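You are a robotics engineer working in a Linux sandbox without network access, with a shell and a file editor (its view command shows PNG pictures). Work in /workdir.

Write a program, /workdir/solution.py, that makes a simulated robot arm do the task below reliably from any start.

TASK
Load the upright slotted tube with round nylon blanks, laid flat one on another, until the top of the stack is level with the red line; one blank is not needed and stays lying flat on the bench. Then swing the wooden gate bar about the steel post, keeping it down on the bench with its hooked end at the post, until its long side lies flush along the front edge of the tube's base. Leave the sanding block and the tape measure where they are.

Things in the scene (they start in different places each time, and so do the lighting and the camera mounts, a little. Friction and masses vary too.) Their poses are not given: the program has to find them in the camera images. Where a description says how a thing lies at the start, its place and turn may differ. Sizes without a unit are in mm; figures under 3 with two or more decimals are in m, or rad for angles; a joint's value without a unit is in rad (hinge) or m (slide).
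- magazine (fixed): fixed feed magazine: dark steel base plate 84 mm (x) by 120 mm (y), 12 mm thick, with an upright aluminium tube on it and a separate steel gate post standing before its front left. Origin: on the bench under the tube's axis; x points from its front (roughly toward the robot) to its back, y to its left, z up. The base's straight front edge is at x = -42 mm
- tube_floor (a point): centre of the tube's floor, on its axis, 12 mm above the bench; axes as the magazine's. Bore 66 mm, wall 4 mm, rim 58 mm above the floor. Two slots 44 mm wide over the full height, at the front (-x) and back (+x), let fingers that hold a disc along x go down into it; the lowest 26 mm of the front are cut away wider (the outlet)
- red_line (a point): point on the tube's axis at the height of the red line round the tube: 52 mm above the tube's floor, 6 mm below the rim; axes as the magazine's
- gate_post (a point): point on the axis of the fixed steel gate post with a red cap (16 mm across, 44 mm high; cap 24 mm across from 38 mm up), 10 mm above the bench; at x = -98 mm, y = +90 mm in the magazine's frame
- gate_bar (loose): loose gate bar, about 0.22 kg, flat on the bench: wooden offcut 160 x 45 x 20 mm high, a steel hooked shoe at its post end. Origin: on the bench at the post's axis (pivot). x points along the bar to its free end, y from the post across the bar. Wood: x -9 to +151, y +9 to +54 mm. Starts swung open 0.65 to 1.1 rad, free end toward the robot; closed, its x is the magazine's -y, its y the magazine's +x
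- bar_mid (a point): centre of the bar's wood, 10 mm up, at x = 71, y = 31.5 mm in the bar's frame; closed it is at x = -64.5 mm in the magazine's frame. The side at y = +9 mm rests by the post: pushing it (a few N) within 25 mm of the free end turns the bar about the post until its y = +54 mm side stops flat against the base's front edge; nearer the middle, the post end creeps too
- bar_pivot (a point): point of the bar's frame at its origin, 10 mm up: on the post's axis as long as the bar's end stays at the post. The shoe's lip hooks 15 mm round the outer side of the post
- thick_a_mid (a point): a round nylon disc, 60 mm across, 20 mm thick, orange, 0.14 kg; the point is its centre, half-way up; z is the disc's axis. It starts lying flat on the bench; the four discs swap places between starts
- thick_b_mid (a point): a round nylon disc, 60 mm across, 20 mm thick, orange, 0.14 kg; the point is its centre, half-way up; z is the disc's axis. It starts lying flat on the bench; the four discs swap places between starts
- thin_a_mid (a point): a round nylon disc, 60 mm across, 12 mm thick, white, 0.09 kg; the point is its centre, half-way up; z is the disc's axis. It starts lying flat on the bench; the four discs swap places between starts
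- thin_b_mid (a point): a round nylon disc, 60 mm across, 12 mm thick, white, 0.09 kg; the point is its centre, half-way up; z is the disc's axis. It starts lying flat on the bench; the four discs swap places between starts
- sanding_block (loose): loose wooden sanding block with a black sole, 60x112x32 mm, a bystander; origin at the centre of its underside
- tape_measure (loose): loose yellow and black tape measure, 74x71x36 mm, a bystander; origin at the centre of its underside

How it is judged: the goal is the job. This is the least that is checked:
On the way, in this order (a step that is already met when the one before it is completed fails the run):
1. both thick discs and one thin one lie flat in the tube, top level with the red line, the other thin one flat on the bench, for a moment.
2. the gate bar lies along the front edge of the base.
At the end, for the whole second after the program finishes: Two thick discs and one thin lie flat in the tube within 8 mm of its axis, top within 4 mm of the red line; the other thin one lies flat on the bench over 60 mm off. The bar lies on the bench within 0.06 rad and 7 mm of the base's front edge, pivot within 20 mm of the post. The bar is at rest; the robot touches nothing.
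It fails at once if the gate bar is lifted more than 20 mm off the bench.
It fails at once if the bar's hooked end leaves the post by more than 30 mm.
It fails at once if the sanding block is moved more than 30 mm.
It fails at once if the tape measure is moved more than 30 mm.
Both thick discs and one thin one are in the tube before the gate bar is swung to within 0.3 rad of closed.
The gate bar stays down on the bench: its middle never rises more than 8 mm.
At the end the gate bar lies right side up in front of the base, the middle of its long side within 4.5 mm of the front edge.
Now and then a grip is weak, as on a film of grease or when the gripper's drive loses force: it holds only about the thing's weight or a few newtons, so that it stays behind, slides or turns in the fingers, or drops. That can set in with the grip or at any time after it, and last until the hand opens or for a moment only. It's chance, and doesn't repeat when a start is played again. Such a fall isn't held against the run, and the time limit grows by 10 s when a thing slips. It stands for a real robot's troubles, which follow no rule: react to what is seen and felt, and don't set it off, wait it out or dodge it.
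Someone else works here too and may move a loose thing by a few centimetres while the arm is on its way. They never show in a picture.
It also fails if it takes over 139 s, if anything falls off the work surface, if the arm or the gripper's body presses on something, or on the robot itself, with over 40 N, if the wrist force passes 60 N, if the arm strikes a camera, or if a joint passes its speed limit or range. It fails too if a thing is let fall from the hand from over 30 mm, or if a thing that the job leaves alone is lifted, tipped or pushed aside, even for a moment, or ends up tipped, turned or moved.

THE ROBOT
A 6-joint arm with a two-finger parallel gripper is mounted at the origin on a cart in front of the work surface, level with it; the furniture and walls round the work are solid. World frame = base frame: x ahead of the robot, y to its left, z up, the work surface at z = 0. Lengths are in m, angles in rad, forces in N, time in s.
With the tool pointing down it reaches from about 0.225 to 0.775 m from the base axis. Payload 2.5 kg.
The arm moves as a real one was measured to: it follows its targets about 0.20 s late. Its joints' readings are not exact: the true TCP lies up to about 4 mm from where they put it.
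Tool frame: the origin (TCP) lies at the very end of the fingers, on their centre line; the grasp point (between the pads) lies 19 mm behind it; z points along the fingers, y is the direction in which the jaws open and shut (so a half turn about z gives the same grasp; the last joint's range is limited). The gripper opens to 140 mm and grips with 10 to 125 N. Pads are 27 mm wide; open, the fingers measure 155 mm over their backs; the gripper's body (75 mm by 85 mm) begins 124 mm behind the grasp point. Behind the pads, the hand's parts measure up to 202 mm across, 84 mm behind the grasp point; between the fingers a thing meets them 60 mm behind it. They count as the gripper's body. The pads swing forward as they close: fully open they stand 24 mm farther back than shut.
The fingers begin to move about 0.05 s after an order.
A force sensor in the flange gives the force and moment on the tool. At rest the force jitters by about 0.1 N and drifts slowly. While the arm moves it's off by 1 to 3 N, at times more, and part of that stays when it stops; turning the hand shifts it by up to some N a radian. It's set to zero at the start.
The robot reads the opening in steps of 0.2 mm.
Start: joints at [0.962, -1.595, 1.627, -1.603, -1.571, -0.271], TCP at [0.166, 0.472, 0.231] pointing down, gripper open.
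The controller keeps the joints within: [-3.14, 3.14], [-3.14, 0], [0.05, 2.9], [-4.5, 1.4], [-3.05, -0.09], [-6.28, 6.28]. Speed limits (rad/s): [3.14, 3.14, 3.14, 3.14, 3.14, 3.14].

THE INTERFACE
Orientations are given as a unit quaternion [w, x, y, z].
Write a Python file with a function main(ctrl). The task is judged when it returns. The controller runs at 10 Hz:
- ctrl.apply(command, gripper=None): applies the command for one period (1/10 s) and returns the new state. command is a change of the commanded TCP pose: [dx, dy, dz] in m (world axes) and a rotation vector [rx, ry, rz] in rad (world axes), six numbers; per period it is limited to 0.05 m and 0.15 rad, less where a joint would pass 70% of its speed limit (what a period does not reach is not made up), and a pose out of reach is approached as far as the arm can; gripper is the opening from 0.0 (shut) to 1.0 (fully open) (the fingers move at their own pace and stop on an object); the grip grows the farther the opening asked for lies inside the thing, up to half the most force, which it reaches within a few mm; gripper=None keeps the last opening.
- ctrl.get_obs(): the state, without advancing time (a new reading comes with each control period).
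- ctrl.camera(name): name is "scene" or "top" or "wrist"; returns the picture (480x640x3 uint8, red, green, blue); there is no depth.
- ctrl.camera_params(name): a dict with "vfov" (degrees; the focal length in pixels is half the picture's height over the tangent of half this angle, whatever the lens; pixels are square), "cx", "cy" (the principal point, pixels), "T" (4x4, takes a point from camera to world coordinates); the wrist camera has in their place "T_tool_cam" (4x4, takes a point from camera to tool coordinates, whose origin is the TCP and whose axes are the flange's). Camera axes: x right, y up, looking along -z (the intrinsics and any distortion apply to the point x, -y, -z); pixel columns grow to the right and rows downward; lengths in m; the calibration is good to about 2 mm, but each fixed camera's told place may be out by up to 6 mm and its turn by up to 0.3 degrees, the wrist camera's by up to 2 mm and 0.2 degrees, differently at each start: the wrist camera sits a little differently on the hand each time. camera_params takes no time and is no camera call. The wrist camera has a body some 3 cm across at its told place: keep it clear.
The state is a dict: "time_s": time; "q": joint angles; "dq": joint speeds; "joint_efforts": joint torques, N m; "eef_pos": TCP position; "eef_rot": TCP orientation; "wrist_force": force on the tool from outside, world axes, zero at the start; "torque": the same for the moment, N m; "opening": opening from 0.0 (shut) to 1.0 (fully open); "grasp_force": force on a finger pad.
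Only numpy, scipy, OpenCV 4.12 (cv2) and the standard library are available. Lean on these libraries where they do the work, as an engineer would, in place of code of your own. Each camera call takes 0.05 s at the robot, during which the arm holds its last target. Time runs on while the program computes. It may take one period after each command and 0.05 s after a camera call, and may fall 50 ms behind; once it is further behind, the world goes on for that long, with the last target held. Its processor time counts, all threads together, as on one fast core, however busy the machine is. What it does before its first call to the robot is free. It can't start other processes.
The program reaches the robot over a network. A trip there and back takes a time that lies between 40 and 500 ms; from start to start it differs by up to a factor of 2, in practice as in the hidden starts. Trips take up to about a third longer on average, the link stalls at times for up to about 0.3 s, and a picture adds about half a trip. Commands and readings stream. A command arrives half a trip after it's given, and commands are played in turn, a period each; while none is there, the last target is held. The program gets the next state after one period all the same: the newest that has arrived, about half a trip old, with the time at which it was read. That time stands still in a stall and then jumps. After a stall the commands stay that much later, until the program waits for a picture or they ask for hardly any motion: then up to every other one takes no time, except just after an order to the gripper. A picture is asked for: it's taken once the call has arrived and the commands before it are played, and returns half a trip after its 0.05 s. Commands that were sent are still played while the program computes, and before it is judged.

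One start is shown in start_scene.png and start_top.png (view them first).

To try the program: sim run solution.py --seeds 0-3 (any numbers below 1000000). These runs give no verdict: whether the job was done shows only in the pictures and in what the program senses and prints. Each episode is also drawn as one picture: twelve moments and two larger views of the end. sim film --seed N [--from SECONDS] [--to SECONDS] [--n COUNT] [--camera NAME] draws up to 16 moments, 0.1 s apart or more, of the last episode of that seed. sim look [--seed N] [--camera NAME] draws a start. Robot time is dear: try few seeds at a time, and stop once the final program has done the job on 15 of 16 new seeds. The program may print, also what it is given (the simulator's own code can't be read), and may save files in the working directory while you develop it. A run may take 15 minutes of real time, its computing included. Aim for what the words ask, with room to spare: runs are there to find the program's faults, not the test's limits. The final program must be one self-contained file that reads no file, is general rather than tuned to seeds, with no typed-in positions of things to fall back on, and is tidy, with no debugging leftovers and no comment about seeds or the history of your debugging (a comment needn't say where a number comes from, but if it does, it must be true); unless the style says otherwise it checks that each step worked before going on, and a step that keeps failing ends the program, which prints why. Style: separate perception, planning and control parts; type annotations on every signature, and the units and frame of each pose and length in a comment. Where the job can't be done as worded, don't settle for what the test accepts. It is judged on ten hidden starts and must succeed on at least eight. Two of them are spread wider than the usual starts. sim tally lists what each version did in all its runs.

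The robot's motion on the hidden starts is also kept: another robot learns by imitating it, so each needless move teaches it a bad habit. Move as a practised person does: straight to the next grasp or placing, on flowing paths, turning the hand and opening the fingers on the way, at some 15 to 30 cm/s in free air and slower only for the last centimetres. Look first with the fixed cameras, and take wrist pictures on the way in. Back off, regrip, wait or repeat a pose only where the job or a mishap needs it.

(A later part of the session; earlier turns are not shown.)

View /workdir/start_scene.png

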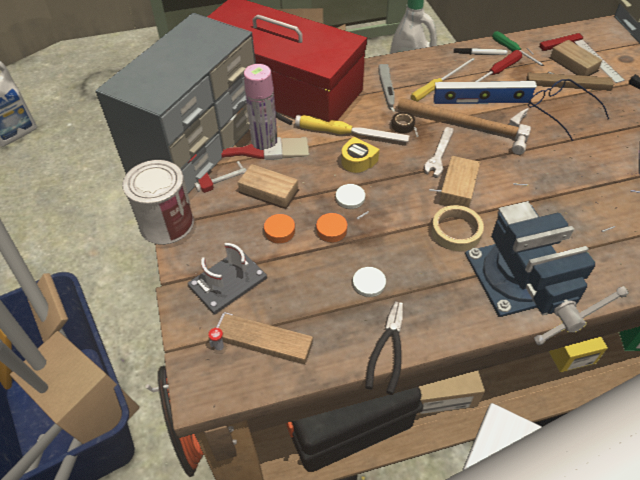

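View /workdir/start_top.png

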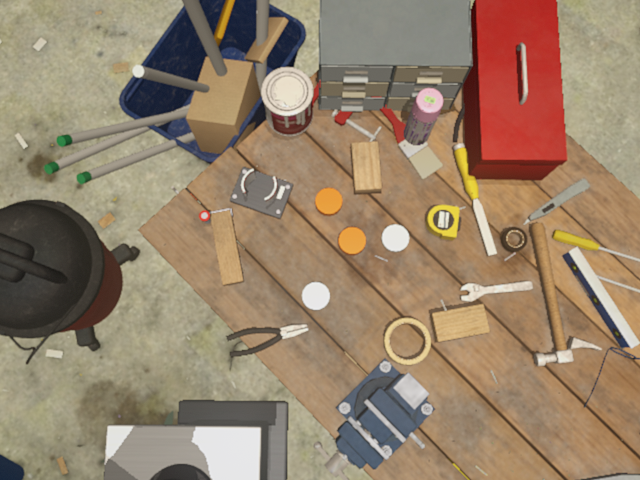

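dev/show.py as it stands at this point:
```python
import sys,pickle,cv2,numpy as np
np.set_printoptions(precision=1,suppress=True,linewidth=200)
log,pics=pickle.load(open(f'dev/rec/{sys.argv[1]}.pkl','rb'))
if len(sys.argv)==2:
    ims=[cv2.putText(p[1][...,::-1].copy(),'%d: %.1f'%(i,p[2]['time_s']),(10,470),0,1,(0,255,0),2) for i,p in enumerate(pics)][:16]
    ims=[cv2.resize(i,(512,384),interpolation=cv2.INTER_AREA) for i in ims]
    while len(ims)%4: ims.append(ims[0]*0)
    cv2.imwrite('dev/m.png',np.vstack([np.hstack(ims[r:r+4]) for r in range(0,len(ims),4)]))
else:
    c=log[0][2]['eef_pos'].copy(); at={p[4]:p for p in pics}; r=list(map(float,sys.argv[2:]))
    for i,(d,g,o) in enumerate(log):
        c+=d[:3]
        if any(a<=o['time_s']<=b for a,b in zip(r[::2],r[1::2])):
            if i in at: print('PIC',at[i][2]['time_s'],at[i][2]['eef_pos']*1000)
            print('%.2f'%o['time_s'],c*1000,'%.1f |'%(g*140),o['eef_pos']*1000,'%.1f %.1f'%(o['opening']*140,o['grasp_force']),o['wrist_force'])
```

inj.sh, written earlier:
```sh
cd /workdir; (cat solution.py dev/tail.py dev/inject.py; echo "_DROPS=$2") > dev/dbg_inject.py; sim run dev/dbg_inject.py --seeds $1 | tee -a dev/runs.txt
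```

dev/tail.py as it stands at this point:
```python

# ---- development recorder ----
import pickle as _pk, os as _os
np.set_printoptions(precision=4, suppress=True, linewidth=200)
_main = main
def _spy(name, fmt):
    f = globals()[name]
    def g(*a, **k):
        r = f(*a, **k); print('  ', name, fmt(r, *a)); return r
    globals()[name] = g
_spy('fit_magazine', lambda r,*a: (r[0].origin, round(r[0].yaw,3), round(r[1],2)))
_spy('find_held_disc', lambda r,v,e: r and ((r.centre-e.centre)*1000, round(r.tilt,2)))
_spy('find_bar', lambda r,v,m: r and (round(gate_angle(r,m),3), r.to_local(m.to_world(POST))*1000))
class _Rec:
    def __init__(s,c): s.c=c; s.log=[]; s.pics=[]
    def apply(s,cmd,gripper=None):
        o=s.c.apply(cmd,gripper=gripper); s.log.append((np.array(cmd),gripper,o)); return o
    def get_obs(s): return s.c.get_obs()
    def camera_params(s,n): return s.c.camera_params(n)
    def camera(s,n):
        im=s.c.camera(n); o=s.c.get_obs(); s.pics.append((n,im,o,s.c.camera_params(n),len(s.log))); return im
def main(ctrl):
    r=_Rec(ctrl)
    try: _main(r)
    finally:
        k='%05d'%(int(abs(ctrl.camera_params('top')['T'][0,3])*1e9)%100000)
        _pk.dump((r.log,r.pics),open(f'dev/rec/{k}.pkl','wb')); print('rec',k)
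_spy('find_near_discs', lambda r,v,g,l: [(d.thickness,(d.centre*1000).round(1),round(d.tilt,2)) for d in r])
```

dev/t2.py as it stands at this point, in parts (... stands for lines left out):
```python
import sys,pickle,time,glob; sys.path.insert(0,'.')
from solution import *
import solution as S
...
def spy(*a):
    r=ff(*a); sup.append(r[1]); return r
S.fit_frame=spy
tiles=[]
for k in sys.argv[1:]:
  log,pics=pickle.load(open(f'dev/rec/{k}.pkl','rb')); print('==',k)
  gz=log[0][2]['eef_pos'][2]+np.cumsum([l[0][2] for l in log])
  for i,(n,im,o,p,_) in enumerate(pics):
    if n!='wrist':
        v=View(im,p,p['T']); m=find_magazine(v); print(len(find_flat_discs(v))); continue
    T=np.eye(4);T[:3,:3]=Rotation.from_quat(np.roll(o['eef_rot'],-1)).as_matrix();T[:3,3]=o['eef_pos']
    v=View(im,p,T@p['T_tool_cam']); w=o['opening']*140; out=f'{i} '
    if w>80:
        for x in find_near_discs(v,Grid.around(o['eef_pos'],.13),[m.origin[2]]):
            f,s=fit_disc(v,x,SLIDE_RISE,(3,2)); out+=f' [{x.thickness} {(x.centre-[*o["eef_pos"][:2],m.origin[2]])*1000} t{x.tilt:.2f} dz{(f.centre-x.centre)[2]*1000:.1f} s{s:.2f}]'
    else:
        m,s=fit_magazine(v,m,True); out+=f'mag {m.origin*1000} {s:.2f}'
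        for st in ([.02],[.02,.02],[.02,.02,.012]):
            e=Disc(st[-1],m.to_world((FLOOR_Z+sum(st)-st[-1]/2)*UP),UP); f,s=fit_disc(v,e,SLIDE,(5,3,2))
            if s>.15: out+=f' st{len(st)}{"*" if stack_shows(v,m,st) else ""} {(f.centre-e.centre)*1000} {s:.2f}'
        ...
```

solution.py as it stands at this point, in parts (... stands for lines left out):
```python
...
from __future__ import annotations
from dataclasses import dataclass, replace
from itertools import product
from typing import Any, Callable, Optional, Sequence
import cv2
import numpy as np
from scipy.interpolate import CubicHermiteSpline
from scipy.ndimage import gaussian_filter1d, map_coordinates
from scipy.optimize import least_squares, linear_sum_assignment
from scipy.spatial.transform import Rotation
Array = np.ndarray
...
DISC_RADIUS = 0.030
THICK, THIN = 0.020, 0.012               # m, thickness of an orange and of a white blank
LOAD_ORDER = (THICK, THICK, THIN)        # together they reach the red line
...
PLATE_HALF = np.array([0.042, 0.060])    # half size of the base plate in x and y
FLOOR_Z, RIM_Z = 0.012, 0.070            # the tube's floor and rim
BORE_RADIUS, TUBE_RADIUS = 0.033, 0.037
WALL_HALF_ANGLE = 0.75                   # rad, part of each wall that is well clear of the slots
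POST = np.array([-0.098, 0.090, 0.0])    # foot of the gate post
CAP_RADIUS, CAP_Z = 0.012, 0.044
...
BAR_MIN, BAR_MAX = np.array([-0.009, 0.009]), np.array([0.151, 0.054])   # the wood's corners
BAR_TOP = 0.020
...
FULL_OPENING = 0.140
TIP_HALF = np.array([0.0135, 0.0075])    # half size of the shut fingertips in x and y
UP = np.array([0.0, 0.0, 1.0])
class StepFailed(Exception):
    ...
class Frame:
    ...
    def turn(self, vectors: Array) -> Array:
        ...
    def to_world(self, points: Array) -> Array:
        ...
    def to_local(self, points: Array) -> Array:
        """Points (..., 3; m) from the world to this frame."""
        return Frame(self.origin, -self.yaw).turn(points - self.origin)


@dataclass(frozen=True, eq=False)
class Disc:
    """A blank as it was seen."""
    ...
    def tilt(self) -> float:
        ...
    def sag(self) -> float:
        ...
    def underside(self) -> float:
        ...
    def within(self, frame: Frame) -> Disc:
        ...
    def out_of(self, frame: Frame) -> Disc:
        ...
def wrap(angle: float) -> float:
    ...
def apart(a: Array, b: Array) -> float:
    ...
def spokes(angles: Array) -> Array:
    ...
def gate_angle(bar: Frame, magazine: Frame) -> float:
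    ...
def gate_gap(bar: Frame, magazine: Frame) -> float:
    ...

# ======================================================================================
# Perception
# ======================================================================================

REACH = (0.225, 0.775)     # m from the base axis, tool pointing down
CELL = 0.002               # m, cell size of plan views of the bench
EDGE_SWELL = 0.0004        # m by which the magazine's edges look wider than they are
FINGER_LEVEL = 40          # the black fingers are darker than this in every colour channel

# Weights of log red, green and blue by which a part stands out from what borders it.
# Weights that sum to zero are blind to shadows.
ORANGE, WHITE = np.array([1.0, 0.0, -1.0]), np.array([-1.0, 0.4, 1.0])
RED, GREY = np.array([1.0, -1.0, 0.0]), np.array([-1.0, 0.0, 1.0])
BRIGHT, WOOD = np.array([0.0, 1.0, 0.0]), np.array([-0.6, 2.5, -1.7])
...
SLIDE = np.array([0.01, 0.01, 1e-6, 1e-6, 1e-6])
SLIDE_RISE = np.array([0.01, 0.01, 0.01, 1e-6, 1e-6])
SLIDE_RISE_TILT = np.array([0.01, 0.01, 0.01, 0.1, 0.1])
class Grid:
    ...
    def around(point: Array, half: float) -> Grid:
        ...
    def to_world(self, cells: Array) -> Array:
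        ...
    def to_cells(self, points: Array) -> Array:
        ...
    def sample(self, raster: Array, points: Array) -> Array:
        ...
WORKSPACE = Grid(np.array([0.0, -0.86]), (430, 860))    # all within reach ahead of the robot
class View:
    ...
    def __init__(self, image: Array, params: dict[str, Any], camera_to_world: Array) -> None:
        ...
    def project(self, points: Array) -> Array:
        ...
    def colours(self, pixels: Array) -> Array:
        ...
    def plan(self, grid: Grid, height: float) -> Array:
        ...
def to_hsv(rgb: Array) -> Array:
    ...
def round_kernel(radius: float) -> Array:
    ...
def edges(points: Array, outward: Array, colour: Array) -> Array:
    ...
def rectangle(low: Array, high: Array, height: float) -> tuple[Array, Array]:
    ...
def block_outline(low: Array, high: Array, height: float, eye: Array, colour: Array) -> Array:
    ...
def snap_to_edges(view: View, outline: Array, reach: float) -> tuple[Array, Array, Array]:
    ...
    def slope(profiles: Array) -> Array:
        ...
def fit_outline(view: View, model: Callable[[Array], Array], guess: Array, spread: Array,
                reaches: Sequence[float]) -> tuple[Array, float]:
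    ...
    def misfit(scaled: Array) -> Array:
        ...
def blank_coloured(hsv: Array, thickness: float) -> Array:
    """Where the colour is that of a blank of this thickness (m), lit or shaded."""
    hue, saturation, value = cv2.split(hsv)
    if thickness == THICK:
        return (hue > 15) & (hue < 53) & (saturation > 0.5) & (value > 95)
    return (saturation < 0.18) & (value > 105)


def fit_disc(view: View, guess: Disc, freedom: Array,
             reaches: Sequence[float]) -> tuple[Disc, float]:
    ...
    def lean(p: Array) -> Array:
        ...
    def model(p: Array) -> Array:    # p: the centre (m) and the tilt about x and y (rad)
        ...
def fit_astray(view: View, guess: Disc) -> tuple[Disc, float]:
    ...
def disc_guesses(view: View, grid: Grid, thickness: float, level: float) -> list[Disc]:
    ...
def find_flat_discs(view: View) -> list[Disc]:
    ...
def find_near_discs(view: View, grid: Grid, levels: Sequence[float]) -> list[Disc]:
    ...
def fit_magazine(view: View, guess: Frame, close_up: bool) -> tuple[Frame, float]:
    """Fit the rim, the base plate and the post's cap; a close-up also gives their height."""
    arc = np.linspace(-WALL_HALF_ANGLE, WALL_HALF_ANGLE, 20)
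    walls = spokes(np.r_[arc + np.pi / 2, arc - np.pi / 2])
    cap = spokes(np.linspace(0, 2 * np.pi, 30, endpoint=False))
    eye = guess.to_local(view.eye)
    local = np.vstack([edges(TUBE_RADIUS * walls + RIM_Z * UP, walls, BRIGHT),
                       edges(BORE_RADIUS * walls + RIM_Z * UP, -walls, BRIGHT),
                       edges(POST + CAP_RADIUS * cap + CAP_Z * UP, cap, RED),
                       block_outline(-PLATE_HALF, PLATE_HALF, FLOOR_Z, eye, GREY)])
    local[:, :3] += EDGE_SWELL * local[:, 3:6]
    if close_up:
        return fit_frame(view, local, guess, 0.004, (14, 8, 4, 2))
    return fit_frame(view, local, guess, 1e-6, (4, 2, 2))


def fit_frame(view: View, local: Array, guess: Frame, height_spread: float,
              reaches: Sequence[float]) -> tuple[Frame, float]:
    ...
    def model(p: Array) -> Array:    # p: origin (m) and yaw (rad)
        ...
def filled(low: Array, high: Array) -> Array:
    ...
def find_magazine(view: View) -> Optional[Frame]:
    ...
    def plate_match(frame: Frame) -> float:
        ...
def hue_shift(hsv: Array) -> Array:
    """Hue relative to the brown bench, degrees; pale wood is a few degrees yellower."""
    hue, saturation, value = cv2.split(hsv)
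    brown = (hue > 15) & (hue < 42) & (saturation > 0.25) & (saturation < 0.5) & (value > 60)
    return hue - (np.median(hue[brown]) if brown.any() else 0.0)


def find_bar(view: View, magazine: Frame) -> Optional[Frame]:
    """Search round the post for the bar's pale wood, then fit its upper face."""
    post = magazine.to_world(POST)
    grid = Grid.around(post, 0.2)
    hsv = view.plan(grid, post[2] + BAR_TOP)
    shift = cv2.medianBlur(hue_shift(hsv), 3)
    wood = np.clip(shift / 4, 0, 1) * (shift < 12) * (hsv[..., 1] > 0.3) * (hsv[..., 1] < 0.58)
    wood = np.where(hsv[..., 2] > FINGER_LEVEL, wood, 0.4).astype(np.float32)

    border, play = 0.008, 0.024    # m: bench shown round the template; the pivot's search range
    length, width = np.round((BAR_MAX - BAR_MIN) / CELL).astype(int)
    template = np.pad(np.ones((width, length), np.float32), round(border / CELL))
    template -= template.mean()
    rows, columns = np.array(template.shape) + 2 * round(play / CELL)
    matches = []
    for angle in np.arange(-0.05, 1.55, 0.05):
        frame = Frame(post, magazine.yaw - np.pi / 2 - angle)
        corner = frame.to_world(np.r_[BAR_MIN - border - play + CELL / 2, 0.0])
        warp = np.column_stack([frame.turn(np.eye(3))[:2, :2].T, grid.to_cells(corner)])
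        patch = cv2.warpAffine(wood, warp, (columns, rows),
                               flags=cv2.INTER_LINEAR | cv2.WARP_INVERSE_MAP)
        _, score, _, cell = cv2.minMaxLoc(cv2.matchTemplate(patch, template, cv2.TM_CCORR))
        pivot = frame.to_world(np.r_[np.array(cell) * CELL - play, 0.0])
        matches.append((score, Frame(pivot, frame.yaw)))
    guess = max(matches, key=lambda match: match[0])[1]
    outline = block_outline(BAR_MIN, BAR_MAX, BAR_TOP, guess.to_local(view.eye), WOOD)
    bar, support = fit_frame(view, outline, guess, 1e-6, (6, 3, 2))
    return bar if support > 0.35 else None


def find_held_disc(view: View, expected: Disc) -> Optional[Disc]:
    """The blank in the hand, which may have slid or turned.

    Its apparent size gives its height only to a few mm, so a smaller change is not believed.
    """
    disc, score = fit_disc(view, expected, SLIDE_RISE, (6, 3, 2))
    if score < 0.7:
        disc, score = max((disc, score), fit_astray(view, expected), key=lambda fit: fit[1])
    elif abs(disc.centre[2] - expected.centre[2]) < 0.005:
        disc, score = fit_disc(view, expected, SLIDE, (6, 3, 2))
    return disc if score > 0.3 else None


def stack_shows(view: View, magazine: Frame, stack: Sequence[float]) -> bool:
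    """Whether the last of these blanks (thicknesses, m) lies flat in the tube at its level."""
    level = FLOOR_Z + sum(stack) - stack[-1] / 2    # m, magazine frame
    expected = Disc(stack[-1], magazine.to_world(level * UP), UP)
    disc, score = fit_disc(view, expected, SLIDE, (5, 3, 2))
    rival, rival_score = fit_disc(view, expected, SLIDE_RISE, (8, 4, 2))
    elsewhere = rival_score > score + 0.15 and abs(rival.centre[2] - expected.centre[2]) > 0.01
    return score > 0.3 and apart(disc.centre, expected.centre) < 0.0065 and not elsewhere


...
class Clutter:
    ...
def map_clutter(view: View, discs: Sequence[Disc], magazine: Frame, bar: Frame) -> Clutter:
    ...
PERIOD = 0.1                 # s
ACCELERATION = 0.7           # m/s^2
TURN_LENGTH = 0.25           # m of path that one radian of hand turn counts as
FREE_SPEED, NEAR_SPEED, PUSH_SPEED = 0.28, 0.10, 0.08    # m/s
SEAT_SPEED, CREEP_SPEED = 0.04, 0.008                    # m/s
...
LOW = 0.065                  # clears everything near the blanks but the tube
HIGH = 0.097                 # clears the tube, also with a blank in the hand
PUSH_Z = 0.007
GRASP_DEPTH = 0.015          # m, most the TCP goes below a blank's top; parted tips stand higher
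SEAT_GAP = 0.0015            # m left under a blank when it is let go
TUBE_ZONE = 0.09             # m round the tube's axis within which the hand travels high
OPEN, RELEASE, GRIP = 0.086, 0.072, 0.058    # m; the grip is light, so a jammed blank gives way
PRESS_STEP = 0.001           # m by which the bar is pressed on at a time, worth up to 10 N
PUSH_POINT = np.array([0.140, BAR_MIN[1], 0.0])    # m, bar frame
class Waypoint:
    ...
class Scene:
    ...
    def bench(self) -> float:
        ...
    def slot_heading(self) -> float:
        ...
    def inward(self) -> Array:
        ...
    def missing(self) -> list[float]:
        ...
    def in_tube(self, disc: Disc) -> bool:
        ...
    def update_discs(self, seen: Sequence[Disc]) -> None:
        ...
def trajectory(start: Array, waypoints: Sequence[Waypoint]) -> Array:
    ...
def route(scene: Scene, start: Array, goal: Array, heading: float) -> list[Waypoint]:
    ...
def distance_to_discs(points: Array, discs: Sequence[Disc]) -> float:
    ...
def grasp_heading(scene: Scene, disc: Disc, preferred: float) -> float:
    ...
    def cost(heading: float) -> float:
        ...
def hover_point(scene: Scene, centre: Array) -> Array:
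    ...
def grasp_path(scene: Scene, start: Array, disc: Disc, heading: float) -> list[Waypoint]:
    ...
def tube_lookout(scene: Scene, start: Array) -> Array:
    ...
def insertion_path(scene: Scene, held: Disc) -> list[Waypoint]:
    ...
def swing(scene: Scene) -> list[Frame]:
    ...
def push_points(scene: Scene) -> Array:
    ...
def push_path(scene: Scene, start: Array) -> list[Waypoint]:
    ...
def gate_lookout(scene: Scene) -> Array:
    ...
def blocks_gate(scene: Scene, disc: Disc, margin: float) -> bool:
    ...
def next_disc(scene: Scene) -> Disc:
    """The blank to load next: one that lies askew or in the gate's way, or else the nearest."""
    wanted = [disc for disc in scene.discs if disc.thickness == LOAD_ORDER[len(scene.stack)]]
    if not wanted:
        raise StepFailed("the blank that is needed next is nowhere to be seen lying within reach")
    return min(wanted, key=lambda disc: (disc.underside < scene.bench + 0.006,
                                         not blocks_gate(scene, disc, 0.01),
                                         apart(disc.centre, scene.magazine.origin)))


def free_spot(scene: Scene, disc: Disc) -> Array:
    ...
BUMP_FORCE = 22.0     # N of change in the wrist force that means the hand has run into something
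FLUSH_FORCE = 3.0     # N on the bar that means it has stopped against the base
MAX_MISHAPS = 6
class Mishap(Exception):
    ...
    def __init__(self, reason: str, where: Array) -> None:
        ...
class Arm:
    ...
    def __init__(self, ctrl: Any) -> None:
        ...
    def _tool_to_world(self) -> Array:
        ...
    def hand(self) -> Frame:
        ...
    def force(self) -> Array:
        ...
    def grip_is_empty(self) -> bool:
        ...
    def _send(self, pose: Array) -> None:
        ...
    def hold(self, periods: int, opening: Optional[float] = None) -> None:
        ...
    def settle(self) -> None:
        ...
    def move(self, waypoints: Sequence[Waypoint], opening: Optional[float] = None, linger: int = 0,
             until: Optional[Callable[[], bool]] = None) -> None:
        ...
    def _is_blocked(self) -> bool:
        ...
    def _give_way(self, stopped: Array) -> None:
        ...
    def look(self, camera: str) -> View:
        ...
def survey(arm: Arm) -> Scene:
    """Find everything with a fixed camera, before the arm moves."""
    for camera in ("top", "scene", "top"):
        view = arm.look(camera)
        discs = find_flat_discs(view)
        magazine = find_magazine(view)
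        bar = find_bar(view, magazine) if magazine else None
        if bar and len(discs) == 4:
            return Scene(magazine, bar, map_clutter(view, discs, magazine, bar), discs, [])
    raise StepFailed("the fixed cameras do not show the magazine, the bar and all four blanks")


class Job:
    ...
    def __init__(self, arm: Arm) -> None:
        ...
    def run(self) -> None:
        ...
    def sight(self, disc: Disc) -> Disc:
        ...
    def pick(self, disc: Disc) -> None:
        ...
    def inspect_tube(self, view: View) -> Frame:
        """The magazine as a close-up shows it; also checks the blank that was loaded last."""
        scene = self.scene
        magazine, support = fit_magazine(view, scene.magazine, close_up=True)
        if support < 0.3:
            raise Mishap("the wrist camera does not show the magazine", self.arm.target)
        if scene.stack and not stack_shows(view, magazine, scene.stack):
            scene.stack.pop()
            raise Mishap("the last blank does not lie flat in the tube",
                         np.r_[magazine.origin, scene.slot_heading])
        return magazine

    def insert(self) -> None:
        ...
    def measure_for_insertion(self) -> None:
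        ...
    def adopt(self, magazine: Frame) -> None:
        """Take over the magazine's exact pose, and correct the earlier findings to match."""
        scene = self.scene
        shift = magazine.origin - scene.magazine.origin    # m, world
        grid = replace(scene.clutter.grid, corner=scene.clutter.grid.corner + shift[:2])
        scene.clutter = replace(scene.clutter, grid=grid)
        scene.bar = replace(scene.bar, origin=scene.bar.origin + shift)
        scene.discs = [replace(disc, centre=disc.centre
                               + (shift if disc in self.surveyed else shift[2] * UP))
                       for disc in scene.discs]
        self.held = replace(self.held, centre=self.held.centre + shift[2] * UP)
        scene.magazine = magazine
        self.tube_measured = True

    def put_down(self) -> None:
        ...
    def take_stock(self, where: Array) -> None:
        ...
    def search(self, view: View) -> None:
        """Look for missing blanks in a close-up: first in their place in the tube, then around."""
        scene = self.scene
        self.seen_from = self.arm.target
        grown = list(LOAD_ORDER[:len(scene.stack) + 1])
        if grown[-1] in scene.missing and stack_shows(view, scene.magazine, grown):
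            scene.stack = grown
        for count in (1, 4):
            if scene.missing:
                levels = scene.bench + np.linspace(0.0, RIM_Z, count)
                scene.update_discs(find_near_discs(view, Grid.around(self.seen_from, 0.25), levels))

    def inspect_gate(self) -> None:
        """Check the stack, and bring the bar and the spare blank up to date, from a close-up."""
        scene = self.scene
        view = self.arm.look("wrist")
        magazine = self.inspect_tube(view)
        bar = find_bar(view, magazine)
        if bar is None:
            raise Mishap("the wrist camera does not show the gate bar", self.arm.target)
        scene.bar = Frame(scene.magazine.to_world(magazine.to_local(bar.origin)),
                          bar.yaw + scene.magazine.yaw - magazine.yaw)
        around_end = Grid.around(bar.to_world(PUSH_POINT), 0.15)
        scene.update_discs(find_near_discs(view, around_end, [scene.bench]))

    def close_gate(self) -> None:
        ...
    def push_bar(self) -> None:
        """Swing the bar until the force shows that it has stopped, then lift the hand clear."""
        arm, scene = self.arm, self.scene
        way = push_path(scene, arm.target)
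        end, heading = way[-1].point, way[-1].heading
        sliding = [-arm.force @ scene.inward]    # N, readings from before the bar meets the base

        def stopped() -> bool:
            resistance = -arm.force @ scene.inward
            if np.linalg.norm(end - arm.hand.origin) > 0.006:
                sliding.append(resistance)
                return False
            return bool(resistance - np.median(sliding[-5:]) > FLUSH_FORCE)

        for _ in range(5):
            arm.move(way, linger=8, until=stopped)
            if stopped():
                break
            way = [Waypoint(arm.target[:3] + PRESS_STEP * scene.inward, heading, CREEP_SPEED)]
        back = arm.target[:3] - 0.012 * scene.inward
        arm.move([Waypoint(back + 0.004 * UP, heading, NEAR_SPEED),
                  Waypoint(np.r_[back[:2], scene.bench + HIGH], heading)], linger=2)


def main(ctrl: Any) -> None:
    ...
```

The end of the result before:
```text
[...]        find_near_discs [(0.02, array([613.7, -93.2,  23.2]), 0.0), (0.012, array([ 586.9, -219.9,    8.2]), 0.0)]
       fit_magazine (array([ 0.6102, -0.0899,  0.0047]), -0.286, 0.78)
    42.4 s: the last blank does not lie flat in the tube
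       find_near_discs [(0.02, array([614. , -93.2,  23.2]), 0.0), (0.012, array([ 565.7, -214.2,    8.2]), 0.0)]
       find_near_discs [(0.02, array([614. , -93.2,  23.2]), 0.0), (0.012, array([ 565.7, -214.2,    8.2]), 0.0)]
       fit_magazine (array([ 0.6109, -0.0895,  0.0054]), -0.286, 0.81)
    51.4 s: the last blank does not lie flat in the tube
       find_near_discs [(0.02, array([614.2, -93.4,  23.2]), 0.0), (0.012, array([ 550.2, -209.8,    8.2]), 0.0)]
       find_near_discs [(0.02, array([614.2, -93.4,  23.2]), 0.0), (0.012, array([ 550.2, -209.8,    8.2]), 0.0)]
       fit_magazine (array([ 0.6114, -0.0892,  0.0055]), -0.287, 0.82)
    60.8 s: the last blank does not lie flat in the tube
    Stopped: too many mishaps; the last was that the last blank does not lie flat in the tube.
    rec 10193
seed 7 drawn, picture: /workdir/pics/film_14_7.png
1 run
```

```bash
cd /workdir; python3 dev/show.py 10193; python3 dev/show.py 10193 21.4 25.5; cp dev/rec/10193.pkl dev/inj1.pkl
```

View /workdir/dev/m.png

```text
21.52 [ 602.5 -114.4   99.2] 58.0 | [ 580.7 -180.3   99. ] 58.5 15.7 [-0.3 -0.9 -1.3]
21.62 [ 606.6 -101.9   98.6] 58.0 | [ 582.1 -176.4   99. ] 58.5 15.7 [-0.5 -1.3 -2. ]
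21.71 [608.7 -95.5  93.7] 58.0 | [ 584.8 -168.3   99.1] 58.5 15.7 [ 0.1 -0.6 -1.3]
21.82 [609.3 -93.6  84.7] 84.0 | [ 589.  -155.9   99. ] 58.5 15.7 [-0.2 -1.5 -1.6]
21.93 [609.3 -93.6  75. ] 58.0 | [ 594.8 -138.6   99.1] 58.5 15.7 [ 0.1 -0.1 -1.4]
22.02 [609.3 -93.6  65.4] 58.0 | [ 600.2 -122.1   98.9] 58.5 15.7 [-0.3  0.5 -0.8]
22.12 [609.3 -93.6  56.1] 58.0 | [ 604.2 -109.9   97.8] 58.5 15.7 [ 0.4 -0.2 -0.9]
22.21 [609.3 -93.6  51.1] 58.0 | [ 606.9 -101.8   94.5] 76.8 0.0 [-0.2  1.   1.1]
22.33 [609.3 -93.6  47.3] 58.0 | [608.7 -96.2  85.8] 59.7 0.0 [0.1 0.2 0.7]
22.43 [609.3 -93.6  43.4] 58.0 | [609.2 -94.8  78. ] 58.1 0.2 [ 1.1 -1.2  1.6]
22.52 [609.3 -93.6  41.6] 72.0 | [609.4 -94.1  69.6] 57.9 0.6 [-0.2  0.2  1.6]
22.62 [609.3 -93.6  40.7] 72.0 | [610.  -94.   62.5] 58.1 19.9 [-8.7  2.3 40.6]
22.71 [609.3 -93.6  43.9] 72.0 | [610.7 -94.1  57.7] 58.1 20.5 [-8.3  3.4 35.3]
22.81 [608.8 -93.4  65.4] 72.0 | [611.2 -94.5  53.2] 58.3 22.0 [-6.2  0.6 38.8]
22.93 [608.8 -93.4  65.4] 72.0 | [609.4 -93.7  45.9] 71.8 0.0 [-0.2  0.3 -0.4]
23.03 [608.8 -93.4  65.4] 72.0 | [609.3 -93.6  42.8] 72.0 0.0 [-0.  -0.1 -0.1]
23.12 [608.8 -93.4  65.4] 72.0 | [609.2 -93.5  42.3] 72.0 0.0 [-0.2  0.  -0.3]
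23.23 [608.8 -93.4  65.4] 72.0 | [608.9 -93.5  47.6] 72.0 0.0 [-0.   0.7 -1. ]
23.32 [608.8 -93.4  65.4] 72.0 | [609.3 -93.6  57.4] 72.0 0.0 [-0.  -0.  -0.2]
23.43 [608.8 -93.4  65.4] 72.0 | [609.1 -93.5  62.4] 72.0 0.0 [-0.4  0.2  0.1]
23.51 [608.8 -93.4  65.4] 72.0 | [608.9 -93.5  64.1] 72.0 0.0 [-0.3  0.2 -0.6]
23.62 [608.8 -93.4  65.4] 72.0 | [608.9 -93.4  65.1] 72.0 0.0 [ 0.   0.3 -0.7]
23.69 [608.8 -93.4  68.8] 72.0 | [608.9 -93.5  65.2] 72.0 0.0 [ 0.   0.1 -0.6]
23.83 [608.8 -93.4  78.9] 72.0 | [608.8 -93.4  65.4] 72.0 0.0 [-0.2  0.1 -0.4]
23.93 [608.4 -94.9  91.2] 72.0 | [608.8 -93.4  65.4] 72.0 0.0 [ 0.   0.1 -0.4]
23.99 [ 606.8 -101.    97.6] 72.0 | [608.8 -93.4  65.4] 72.0 0.0 [ 0.1  0.1 -0.7]
24.12 [ 603.5 -113.2   99.2] 72.0 | [608.8 -93.4  66. ] 72.0 0.0 [ 0.4 -0.  -0.4]
24.19 [ 598.3 -131.9   99.2] 72.0 | [608.7 -93.4  68.1] 72.0 0.0 [ 0.5  0.  -0.8]
24.30 [ 592.3 -154.    99.2] 86.0 | [608.7 -93.6  74.9] 72.0 0.0 [0.3 0.1 0.2]
24.38 [ 587.9 -170.3   99.2] 86.0 | [608.6 -94.3  81.6] 72.0 0.0 [-0.2  0.1  0. ]
24.48 [ 585.2 -180.    99.2] 86.0 | [607.9 -97.6  89.9] 72.0 0.0 [-0.1  0.4  0.4]
24.59 [ 584.4 -183.3   99.2] 86.0 | [ 605.4 -106.9   95.9] 72.0 0.0 [ 0.1  1.3 -0.1]
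24.71 [ 584.4 -183.3   99.2] 86.0 | [ 600.9 -123.7   98.1] 85.4 0.0 [-0.4  0.1  0.4]
24.82 [ 584.4 -183.3   99.2] 86.0 | [ 595.6 -143.4   98.8] 86.0 0.0 [-0.2  0.5  0.4]
24.90 [ 584.4 -183.3   99.2] 86.0 | [ 591.7 -157.5   99. ] 86.0 0.0 [-0.3 -0.7 -0.1]
```

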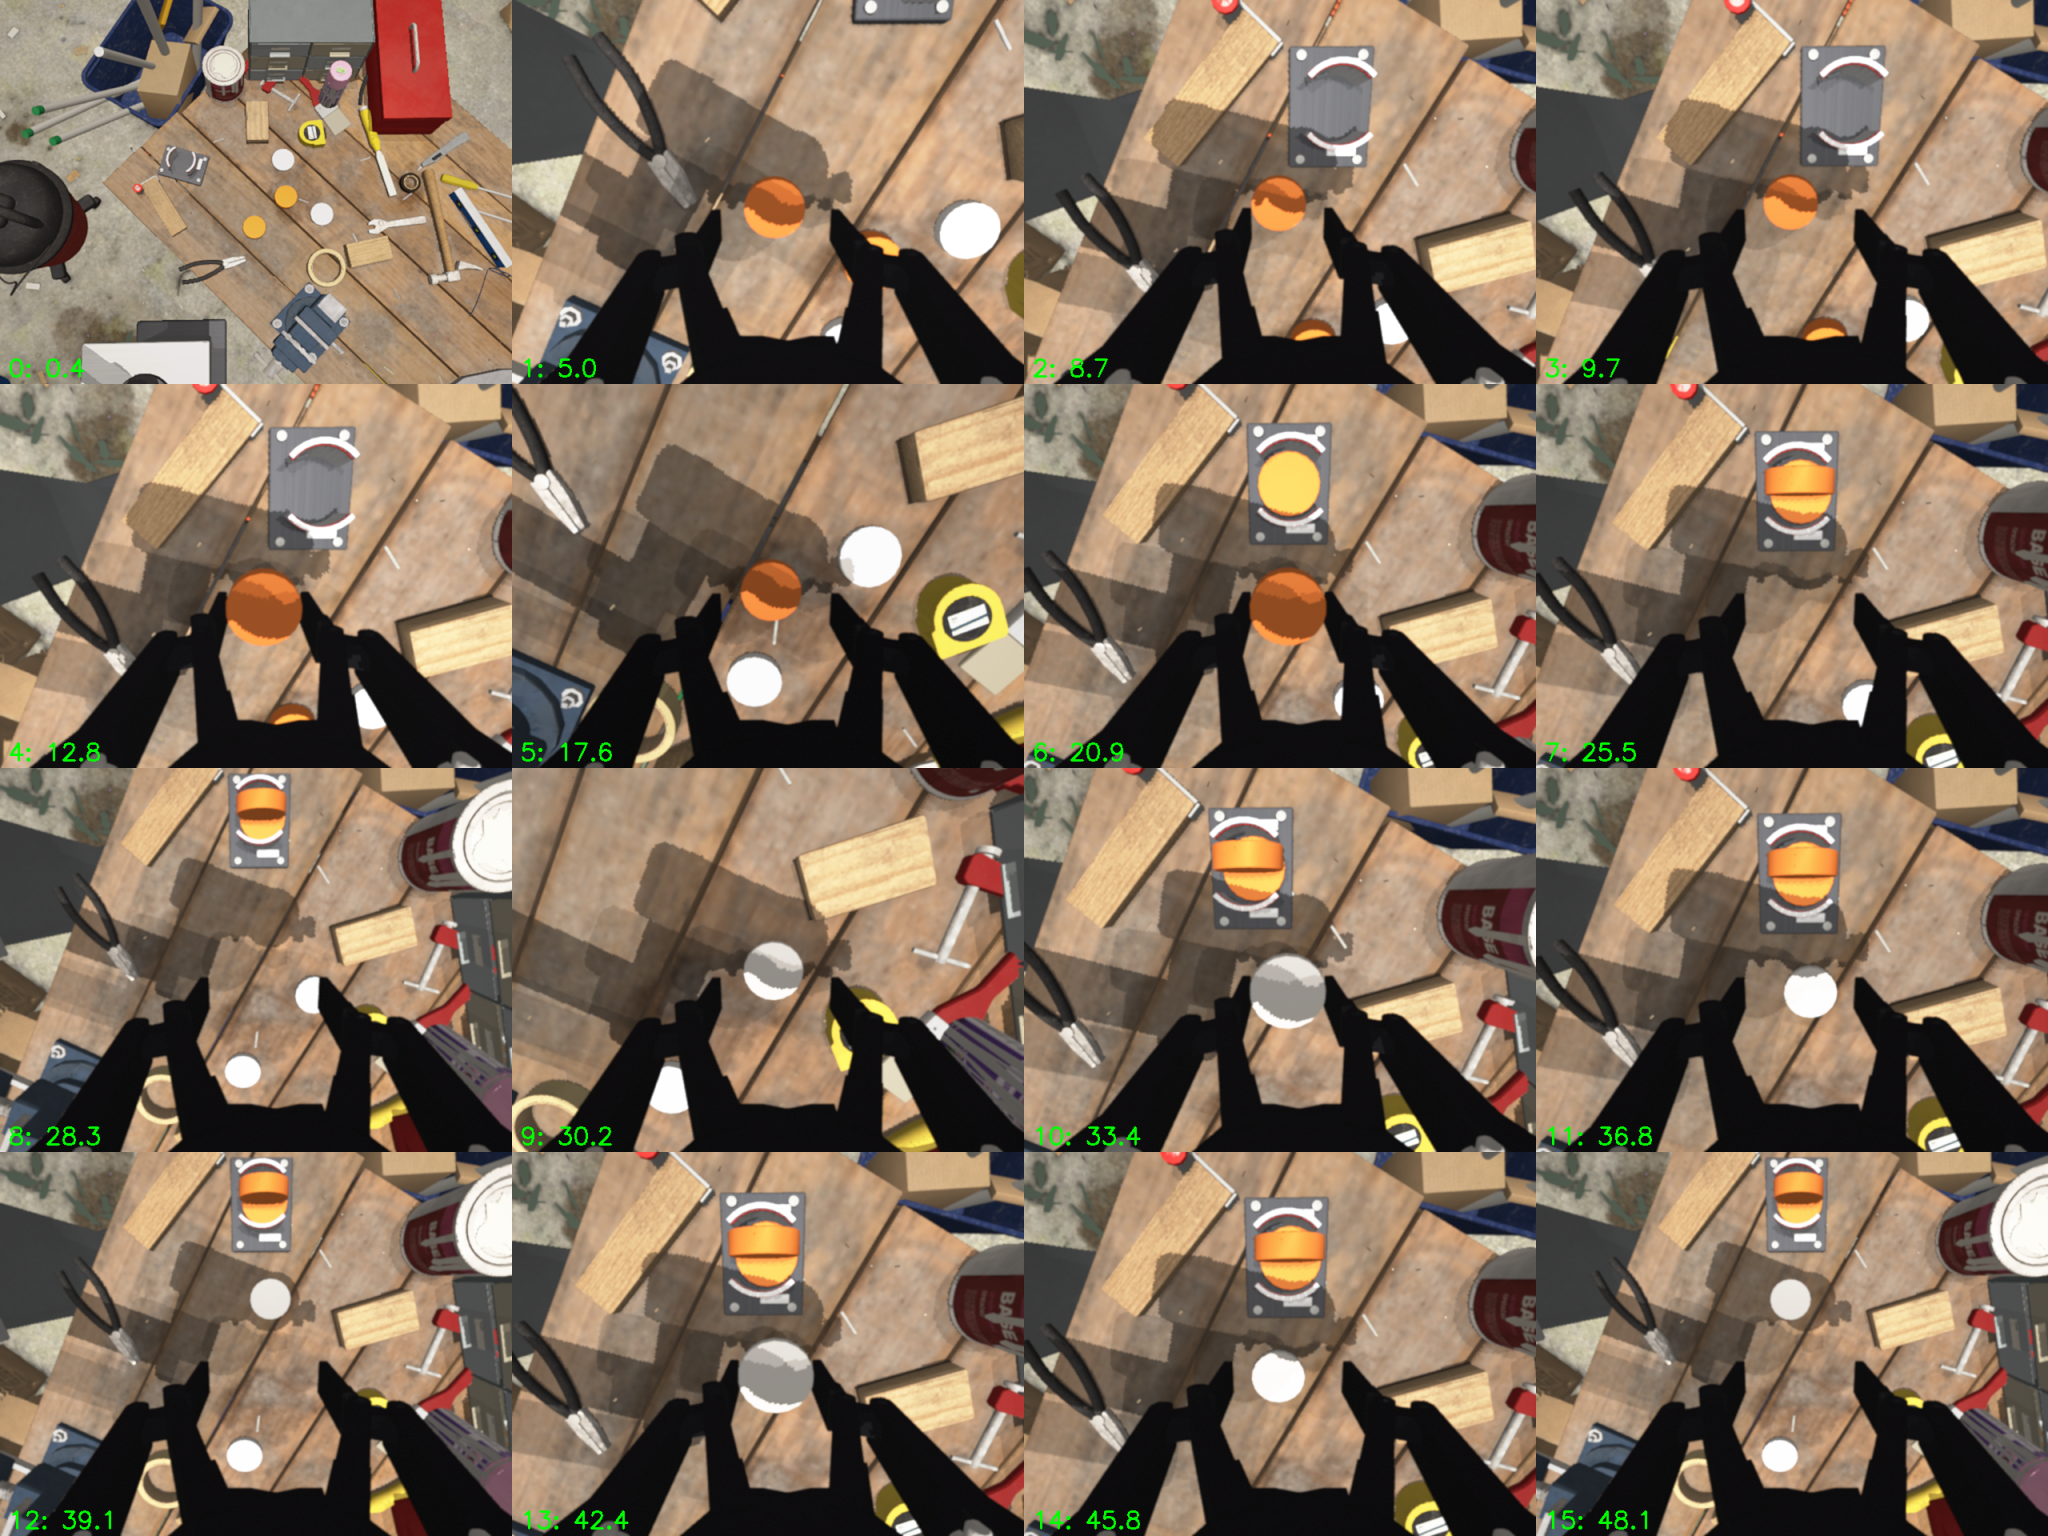

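```bash
cd /workdir; cat > dev/t4.py <<'E'
import sys,pickle,glob; sys.path.insert(0,'.')
from solution import *
import solution as S
np.set_printoptions(precision=1,suppress=True,linewidth=200)
ff=S.fit_frame; G=[]
def spy(v,l,g,*a): r=ff(v,l,g,*a); G.append((g,r)); return r
S.fit_frame=spy; tiles=[]; rng=np.random.default_rng(0)
for k in sorted(glob.glob('dev/rec/*.pkl')):
  log,pics=pickle.load(open(k,'rb'))
  for i,(n,im,o,p,_) in enumerate(pics):
    if n!='wrist':
        if i==0: v=View(im,p,p['T']); m=find_magazine(v); a0=gate_angle(find_bar(v,m),m)
        continue
    if o['opening']*140>5: continue
    T=np.eye(4);T[:3,:3]=Rotation.from_quat(np.roll(o['eef_rot'],-1)).as_matrix();T[:3,3]=o['eef_pos']
    v=View(im,p,T@p['T_tool_cam']); m,s=fit_magazine(v,m,True); R=[]
    for j in range(6):
        mm=Frame(m.origin+rng.normal(0,.0007,3),m.yaw+rng.normal(0,.02)); find_bar(v,mm); g,(b,su)=G[-1]
        R.append([gate_angle(g,m),gate_angle(b,m),su,gate_gap(b,m)*1000])
    R=np.array(R); print(k,i,'mag %.2f top %.3f'%(s,a0),' | '.join('%.3f..%.3f'%(a,b) for a,b in zip(R.min(0),R.max(0))))
    h=v.plan(Grid.around(m.to_world(POST),.2),.022); sh=cv2.medianBlur(hue_shift(h),3)
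    tiles.append(np.vstack([cv2.applyColorMap(np.clip(x,0,255).astype('uint8'),cv2.COLORMAP_TURBO) for x in (sh*12+100,h[...,1]*350,h[...,2])]))
cv2.imwrite('dev/m.png',np.hstack(tiles[:10]))
E
python3 dev/t4.py
```

View /workdir/dev/m.png

```text
dev/rec/12455.pkl 7 mag 0.56 top 1.028 1.015..1.049 | 1.021..1.028 | 0.633..0.796 | 88.727..89.036
dev/rec/12455.pkl 8 mag 0.62 top 1.028 -0.016..0.020 | -0.002..-0.002 | 0.643..0.724 | -0.323..0.121
dev/rec/79476.pkl 7 mag 0.63 top 0.948 0.942..0.986 | 0.954..0.955 | 0.510..0.571 | 81.844..81.928
dev/rec/79476.pkl 8 mag 0.59 top 0.948 0.010..0.029 | 0.002..0.003 | 0.520..0.602 | 0.038..0.418
dev/rec/80296.pkl 7 mag 0.62 top 1.024 1.015..1.048 | 1.024..1.047 | 0.469..0.561 | 87.274..88.178
dev/rec/80296.pkl 8 mag 0.59 top 1.024 -0.021..0.029 | 0.003..0.004 | 0.582..0.602 | -0.291..0.192
dev/rec/90222.pkl 7 mag 0.66 top 0.920 0.930..0.955 | 0.906..0.908 | 0.602..0.663 | 78.896..78.945
dev/rec/90222.pkl 8 mag 0.65 top 0.920 -0.001..0.026 | 0.004..0.006 | 0.531..0.571 | -0.687..-0.081
dev/rec/99419.pkl 7 mag 0.49 top 1.078 1.085..1.267 | 1.080..1.262 | 0.153..0.551 | 92.466..93.285
dev/rec/99419.pkl 8 mag 0.61 top 1.078 -0.011..0.036 | 0.004..0.005 | 0.571..0.571 | -0.725..0.024
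```

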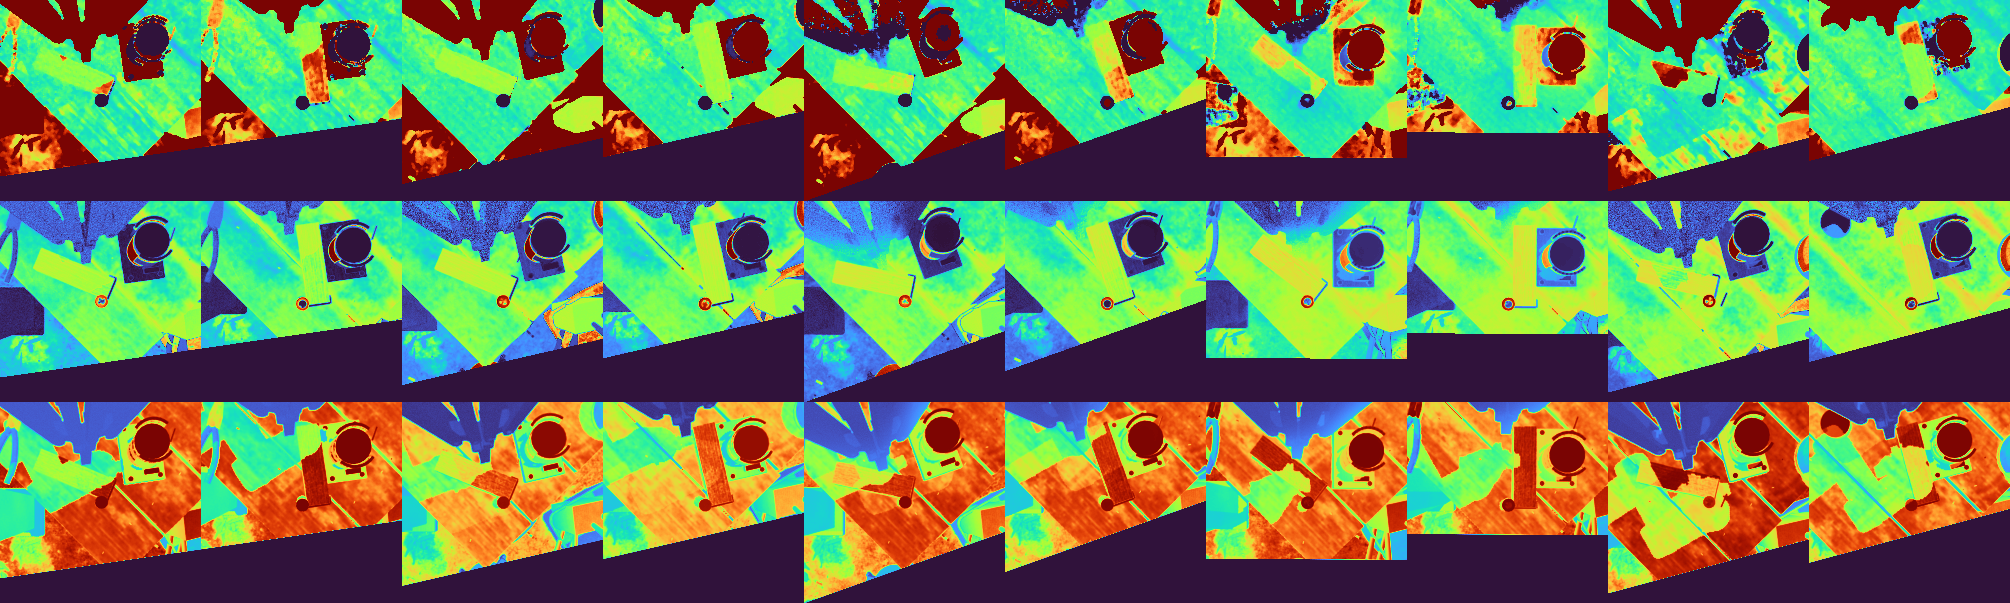

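```bash
cd /workdir; python3 - <<'E'
s=open('solution.py').read()
def between(a,b,new):
    global s
    i=s.index(a); j=s.index(b,i); s=s[:i]+new+s[j:]
def rep(a,b):
    global s
    assert a in s,a
    s=s.replace(a,b)
rep('''    brown = (hue > 15) & (hue < 42) & (saturation > 0.25) & (saturation < 0.5) & (value > 60)
''','''    brown = ((hue > 15) & (hue < 42) & (saturation > 0.25) & (saturation < 0.5)
             & (value > 60) & (value < 210))
''')
rep("(shift < 12) * (hsv[..., 1] > 0.3)","(shift < 28) * (hsv[..., 1] > 0.3)")
rep('''def find_bar(view: View, magazine: Frame) -> Optional[Frame]:
    """Search round the post for the bar's pale wood, then fit its upper face."""''','''def bar_guess(view: View, magazine: Frame) -> Frame:
    """The bar's rough pose: where round the post its shape covers the most pale wood."""''')
between("    guess = max(matches","def find_held_disc",'''    return max(matches, key=lambda match: match[0])[1]


def find_bar(view: View, magazine: Frame, likely: Sequence[Frame] = ()) -> Optional[Frame]:
    """Fit the bar's silhouette, starting from a search by colour and from any likely poses."""
    fits = []
    for guess in (bar_guess(view, magazine), *likely):
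        outline = block_outline(BAR_MIN, BAR_MAX, BAR_TOP, guess.to_local(view.eye), WOOD)
        fits.append(fit_frame(view, outline, guess, 1e-6, (6, 3, 2)))
    bar, support = max(fits, key=lambda fit: fit[1])
    return bar if support > 0.3 else None


''')
rep('''        return (hue > 15) & (hue < 53) & (saturation > 0.5) & (value > 95)
''','''        overexposed = (value > 250) & (hue > 45) & (hue < 61) & (saturation > 0.44)
        return overexposed | ((hue > 15) & (hue < 53) & (saturation > 0.5) & (value > 85))
''')
rep('''        return Frame(self.origin, -self.yaw).turn(points - self.origin)
''','''        return Frame(self.origin, -self.yaw).turn(points - self.origin)

    def carried(self, old: Frame, new: Frame) -> Frame:
        """This frame after the move that takes `old` to `new`."""
        return Frame(new.to_world(old.to_local(self.origin)), self.yaw + new.yaw - old.yaw)
''')
rep("bar = find_bar(view, magazine)\n        if bar is None","bar = find_bar(view, magazine, [scene.bar.carried(scene.magazine, magazine)])\n        if bar is None")
between("        scene.bar = Frame(scene.magazine.to_world","        around_end","        scene.bar = bar.carried(magazine, scene.magazine)\n")
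rep("replace(scene.bar, origin=scene.bar.origin + shift)","scene.bar.carried(scene.magazine, magazine)")
rep("        back = arm.target[:3] - 0.012","        scene.bar = swing(scene)[-1]\n        back = arm.target[:3] - 0.012")
rep("edges(TUBE_RADIUS * walls +","edges((TUBE_RADIUS + EDGE_SWELL) * walls +")
rep("EDGE_SWELL = 0.0004        # m by which the magazine's edges look wider than they are","EDGE_SWELL = 0.0004        # m by which the magazine's edges look wider; the rim's outside, twice")
rep('''        if grown[-1] in scene.missing and stack_shows(view, scene.magazine, grown):
''','''        close = (apart(view.eye, scene.magazine.origin) < 0.08
                 and self.seen_from[2] < scene.bench + HIGH + 0.02)
        if close and grown[-1] in scene.missing and stack_shows(view, scene.magazine, grown, 0.45):
''')
rep('''def stack_shows(view: View, magazine: Frame, stack: Sequence[float]) -> bool:''','''def stack_shows(view: View, magazine: Frame, stack: Sequence[float], min_score: float) -> bool:''')
rep("return score > 0.3 and apart(disc.centre, expected","return score > min_score and apart(disc.centre, expected")
rep("stack_shows(view, magazine, scene.stack)","stack_shows(view, magazine, scene.stack, 0.3)")
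rep("is nowhere to be seen lying within reach","is hidden, on edge or out of reach")
open('solution.py','w').write(s)
E
sed -i 's/lambda r,v,m:/lambda r,v,m,*a:/' dev/tail.py; sed -i 's/stack_shows(v,m,st)/stack_shows(v,m,st,.3)/' dev/t2.py
python3 dev/t4.py;  python3 dev/t2.py 90222 12455 80296 99419 79476 | grep -E '^2 mag'; python3 - <<'E'
import sys,pickle; sys.path.insert(0,'/workdir')
from solution import *
log,pics=pickle.load(open('/workdir/dev/inj1.pkl','rb'))
m=Frame(np.array([.61,-.0928,.002]),-.287)
for i in (6,7,10,11,13):
    n,im,o,p,_=pics[i];T=np.eye(4);T[:3,:3]=Rotation.from_quat(np.roll(o['eef_rot'],-1)).as_matrix();T[:3,3]=o['eef_pos']
    v=View(im,p,T@p['T_tool_cam']); print(i,stack_shows(v,m,[.02],.3),stack_shows(v,m,[.02,.02],.45))
E
bash dev/inj.sh 8 "{0:lambda r,z:r<.01 and z<.06, 1:lambda r,z:r<.05, 2:lambda r,z:r<.03}"
```

```text
dev/rec/12455.pkl 7 mag 0.62 top 1.030 1.015..1.049 | 1.021..1.026 | 0.643..0.796 | 88.938..89.046
dev/rec/12455.pkl 8 mag 0.68 top 1.030 -0.016..0.020 | -0.002..-0.001 | 0.653..0.724 | -0.193..0.257
dev/rec/79476.pkl 7 mag 0.63 top 0.947 0.942..0.986 | 0.954..0.955 | 0.541..0.571 | 81.859..81.940
dev/rec/79476.pkl 8 mag 0.58 top 0.947 -0.021..0.026 | -0.004..-0.003 | 0.592..0.612 | 0.406..0.851
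dev/rec/80296.pkl 7 mag 0.60 top 1.025 1.015..1.048 | 1.023..1.045 | 0.449..0.561 | 87.427..88.333
dev/rec/80296.pkl 8 mag 0.58 top 1.025 -0.021..0.025 | -0.001..0.001 | 0.520..0.602 | 0.034..0.546
dev/rec/90222.pkl 7 mag 0.64 top 0.920 0.930..0.955 | 0.906..0.909 | 0.612..0.673 | 79.094..79.123
dev/rec/90222.pkl 8 mag 0.65 top 0.920 -0.001..0.026 | 0.004..0.006 | 0.551..0.571 | -0.645..-0.022
dev/rec/99419.pkl 7 mag 0.56 top 1.077 1.054..1.089 | 1.059..1.081 | 0.551..0.561 | 92.461..93.381
dev/rec/99419.pkl 8 mag 0.63 top 1.077 -0.014..0.029 | 0.003..0.005 | 0.531..0.582 | -0.590..0.216
2 mag [ 636.7 -113.9    1.7] 0.86 st3 [ 0.2 -2.6  0. ] 0.37 HELD [ 1.4 -0.6 -0.1] 0.96
2 mag [ 612.4 -147.2    1.7] 0.79 st3 [0.1 2.7 0. ] 0.30 HELD [1.  0.9 0.7] 0.94
2 mag [ 628.9 -139.4   -0.3] 0.81 st3 [1.2 2.6 0. ] 0.28 HELD [-0.2  1.   4. ] 0.93
2 mag [ 676.9 -220.7    1.2] 0.85 HELD [0.4 1.4 0.7] 0.89
2 mag [ 677.  -127.7    2.8] 0.81 st3 [ 0.3  2.7 -0. ] 0.25 HELD [0.4 1.6 0.5] 0.79
6 True False
7 True False
10 True False
11 True False
13 True False
seed 8: ran (57.81 s, 1.66 s of it while the program computed)
  peaks (forces smoothed over 0.04 s; joint_speed as a share of its limit): {'wrist_N': 36.91, 'joint_speed': 0.32}; upsets: ['thick_a was moved 16 mm at 6.0 s']
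  printed:
       fit_magazine (array([ 0.6126, -0.0762, -0.    ]), -0.063, 0.91)
       find_bar (0.931, array([3.6616, 0.8377, 0.    ]))
       find_near_discs [(0.02, array([ 413.6, -285.1,   10. ]), 0.0), (0.012, array([ 448.1, -414.2,    6. ]), 0.0)]
    7.5 s: the blank slipped out of the fingers
       find_near_discs [(0.02, array([ 413. , -283.6,   10. ]), 0.0), (0.012, array([ 446.6, -412.9,    6. ]), 0.0), (0.012, array([ 642.1, -306.7,    6. ]), 0.0)]
       fit_magazine (array([ 0.6152, -0.0746,  0.0019]), -0.065, 0.84)
       find_held_disc (array([ 0.3201,  0.9782, -0.    ]), 0.0)
    INJECT 0 14.975 0.0010292772159559145 [ 0.6149 -0.0755  0.0525  1.5061]
    16.0 s: the blank slipped out of the fingers
    17.0 s: the hand ran into something
       find_near_discs [(0.02, array([ 581.5, -369.3,   11.9]), 0.0), (0.012, array([ 639.1, -306. ,    7.9]), 0.0)]
       fit_magazine (array([ 0.6156, -0.0684,  0.0023]), -0.063, 0.87)
       find_held_disc (array([ 0.5254,  1.4711, -0.    ]), 0.0)
    INJECT 1 25.1833 0.042683371603967714 [ 0.6101 -0.1169  0.0989  1.5061]
    26.1 s: the blank slipped out of the fingers
       find_near_discs [(0.02, array([616.9, -73.3,  22.4]), 0.0), (0.02, array([ 604.7, -178.9,   11.9]), 0.0), (0.012, array([ 639.5, -306.2,    7.9]), 0.0)]
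       fit_magazine (array([ 0.6149, -0.0732,  0.0055]), -0.063, 0.89)
       find_held_disc (array([ 0.4993,  0.9506, -0.    ]), 0.0)
       find_near_discs [(0.012, array([ 638.9, -305.5,    7.9]), 0.0)]
       fit_magazine (array([ 0.6142, -0.0686,  0.0021]), -0.064, 0.85)
       find_held_disc (array([ 0.3772, -1.5232, -2.0472]), 0.17)
    INJECT 2 39.8 0.02274356768528052 [ 0.6173 -0.0972  0.0989  1.5061]
    41.0 s: the blank slipped out of the fingers
       find_near_discs [(0.02, array([614.6, -76.6,  43.9]), 0.0), (0.012, array([ 620.9, -214. ,    7.9]), 0.0)]
       fit_magazine (array([ 0.6146, -0.0699,  0.0043]), -0.063, 0.86)
       find_held_disc (array([ 0.5131,  0.8675, -2.4485]), 0.16)
       fit_magazine (array([ 0.61  , -0.0736,  0.002 ]), -0.062, 0.58)
       find_bar (0.916, array([-0.3618,  1.1952,  0.    ]))
       find_near_discs []
       fit_magazine (array([ 0.615 , -0.0745,  0.0042]), -0.064, 0.64)
       find_bar (-0.007, array([-1.0338, -1.498 ,  0.    ]))
       find_near_discs []
    Done: the stack is at the red line; the bar lies -0.0 mm and -0.007 rad from the base's edge.
    rec 71077
seed 8 drawn, picture: /workdir/pics/film_15_8.png
1 run
```

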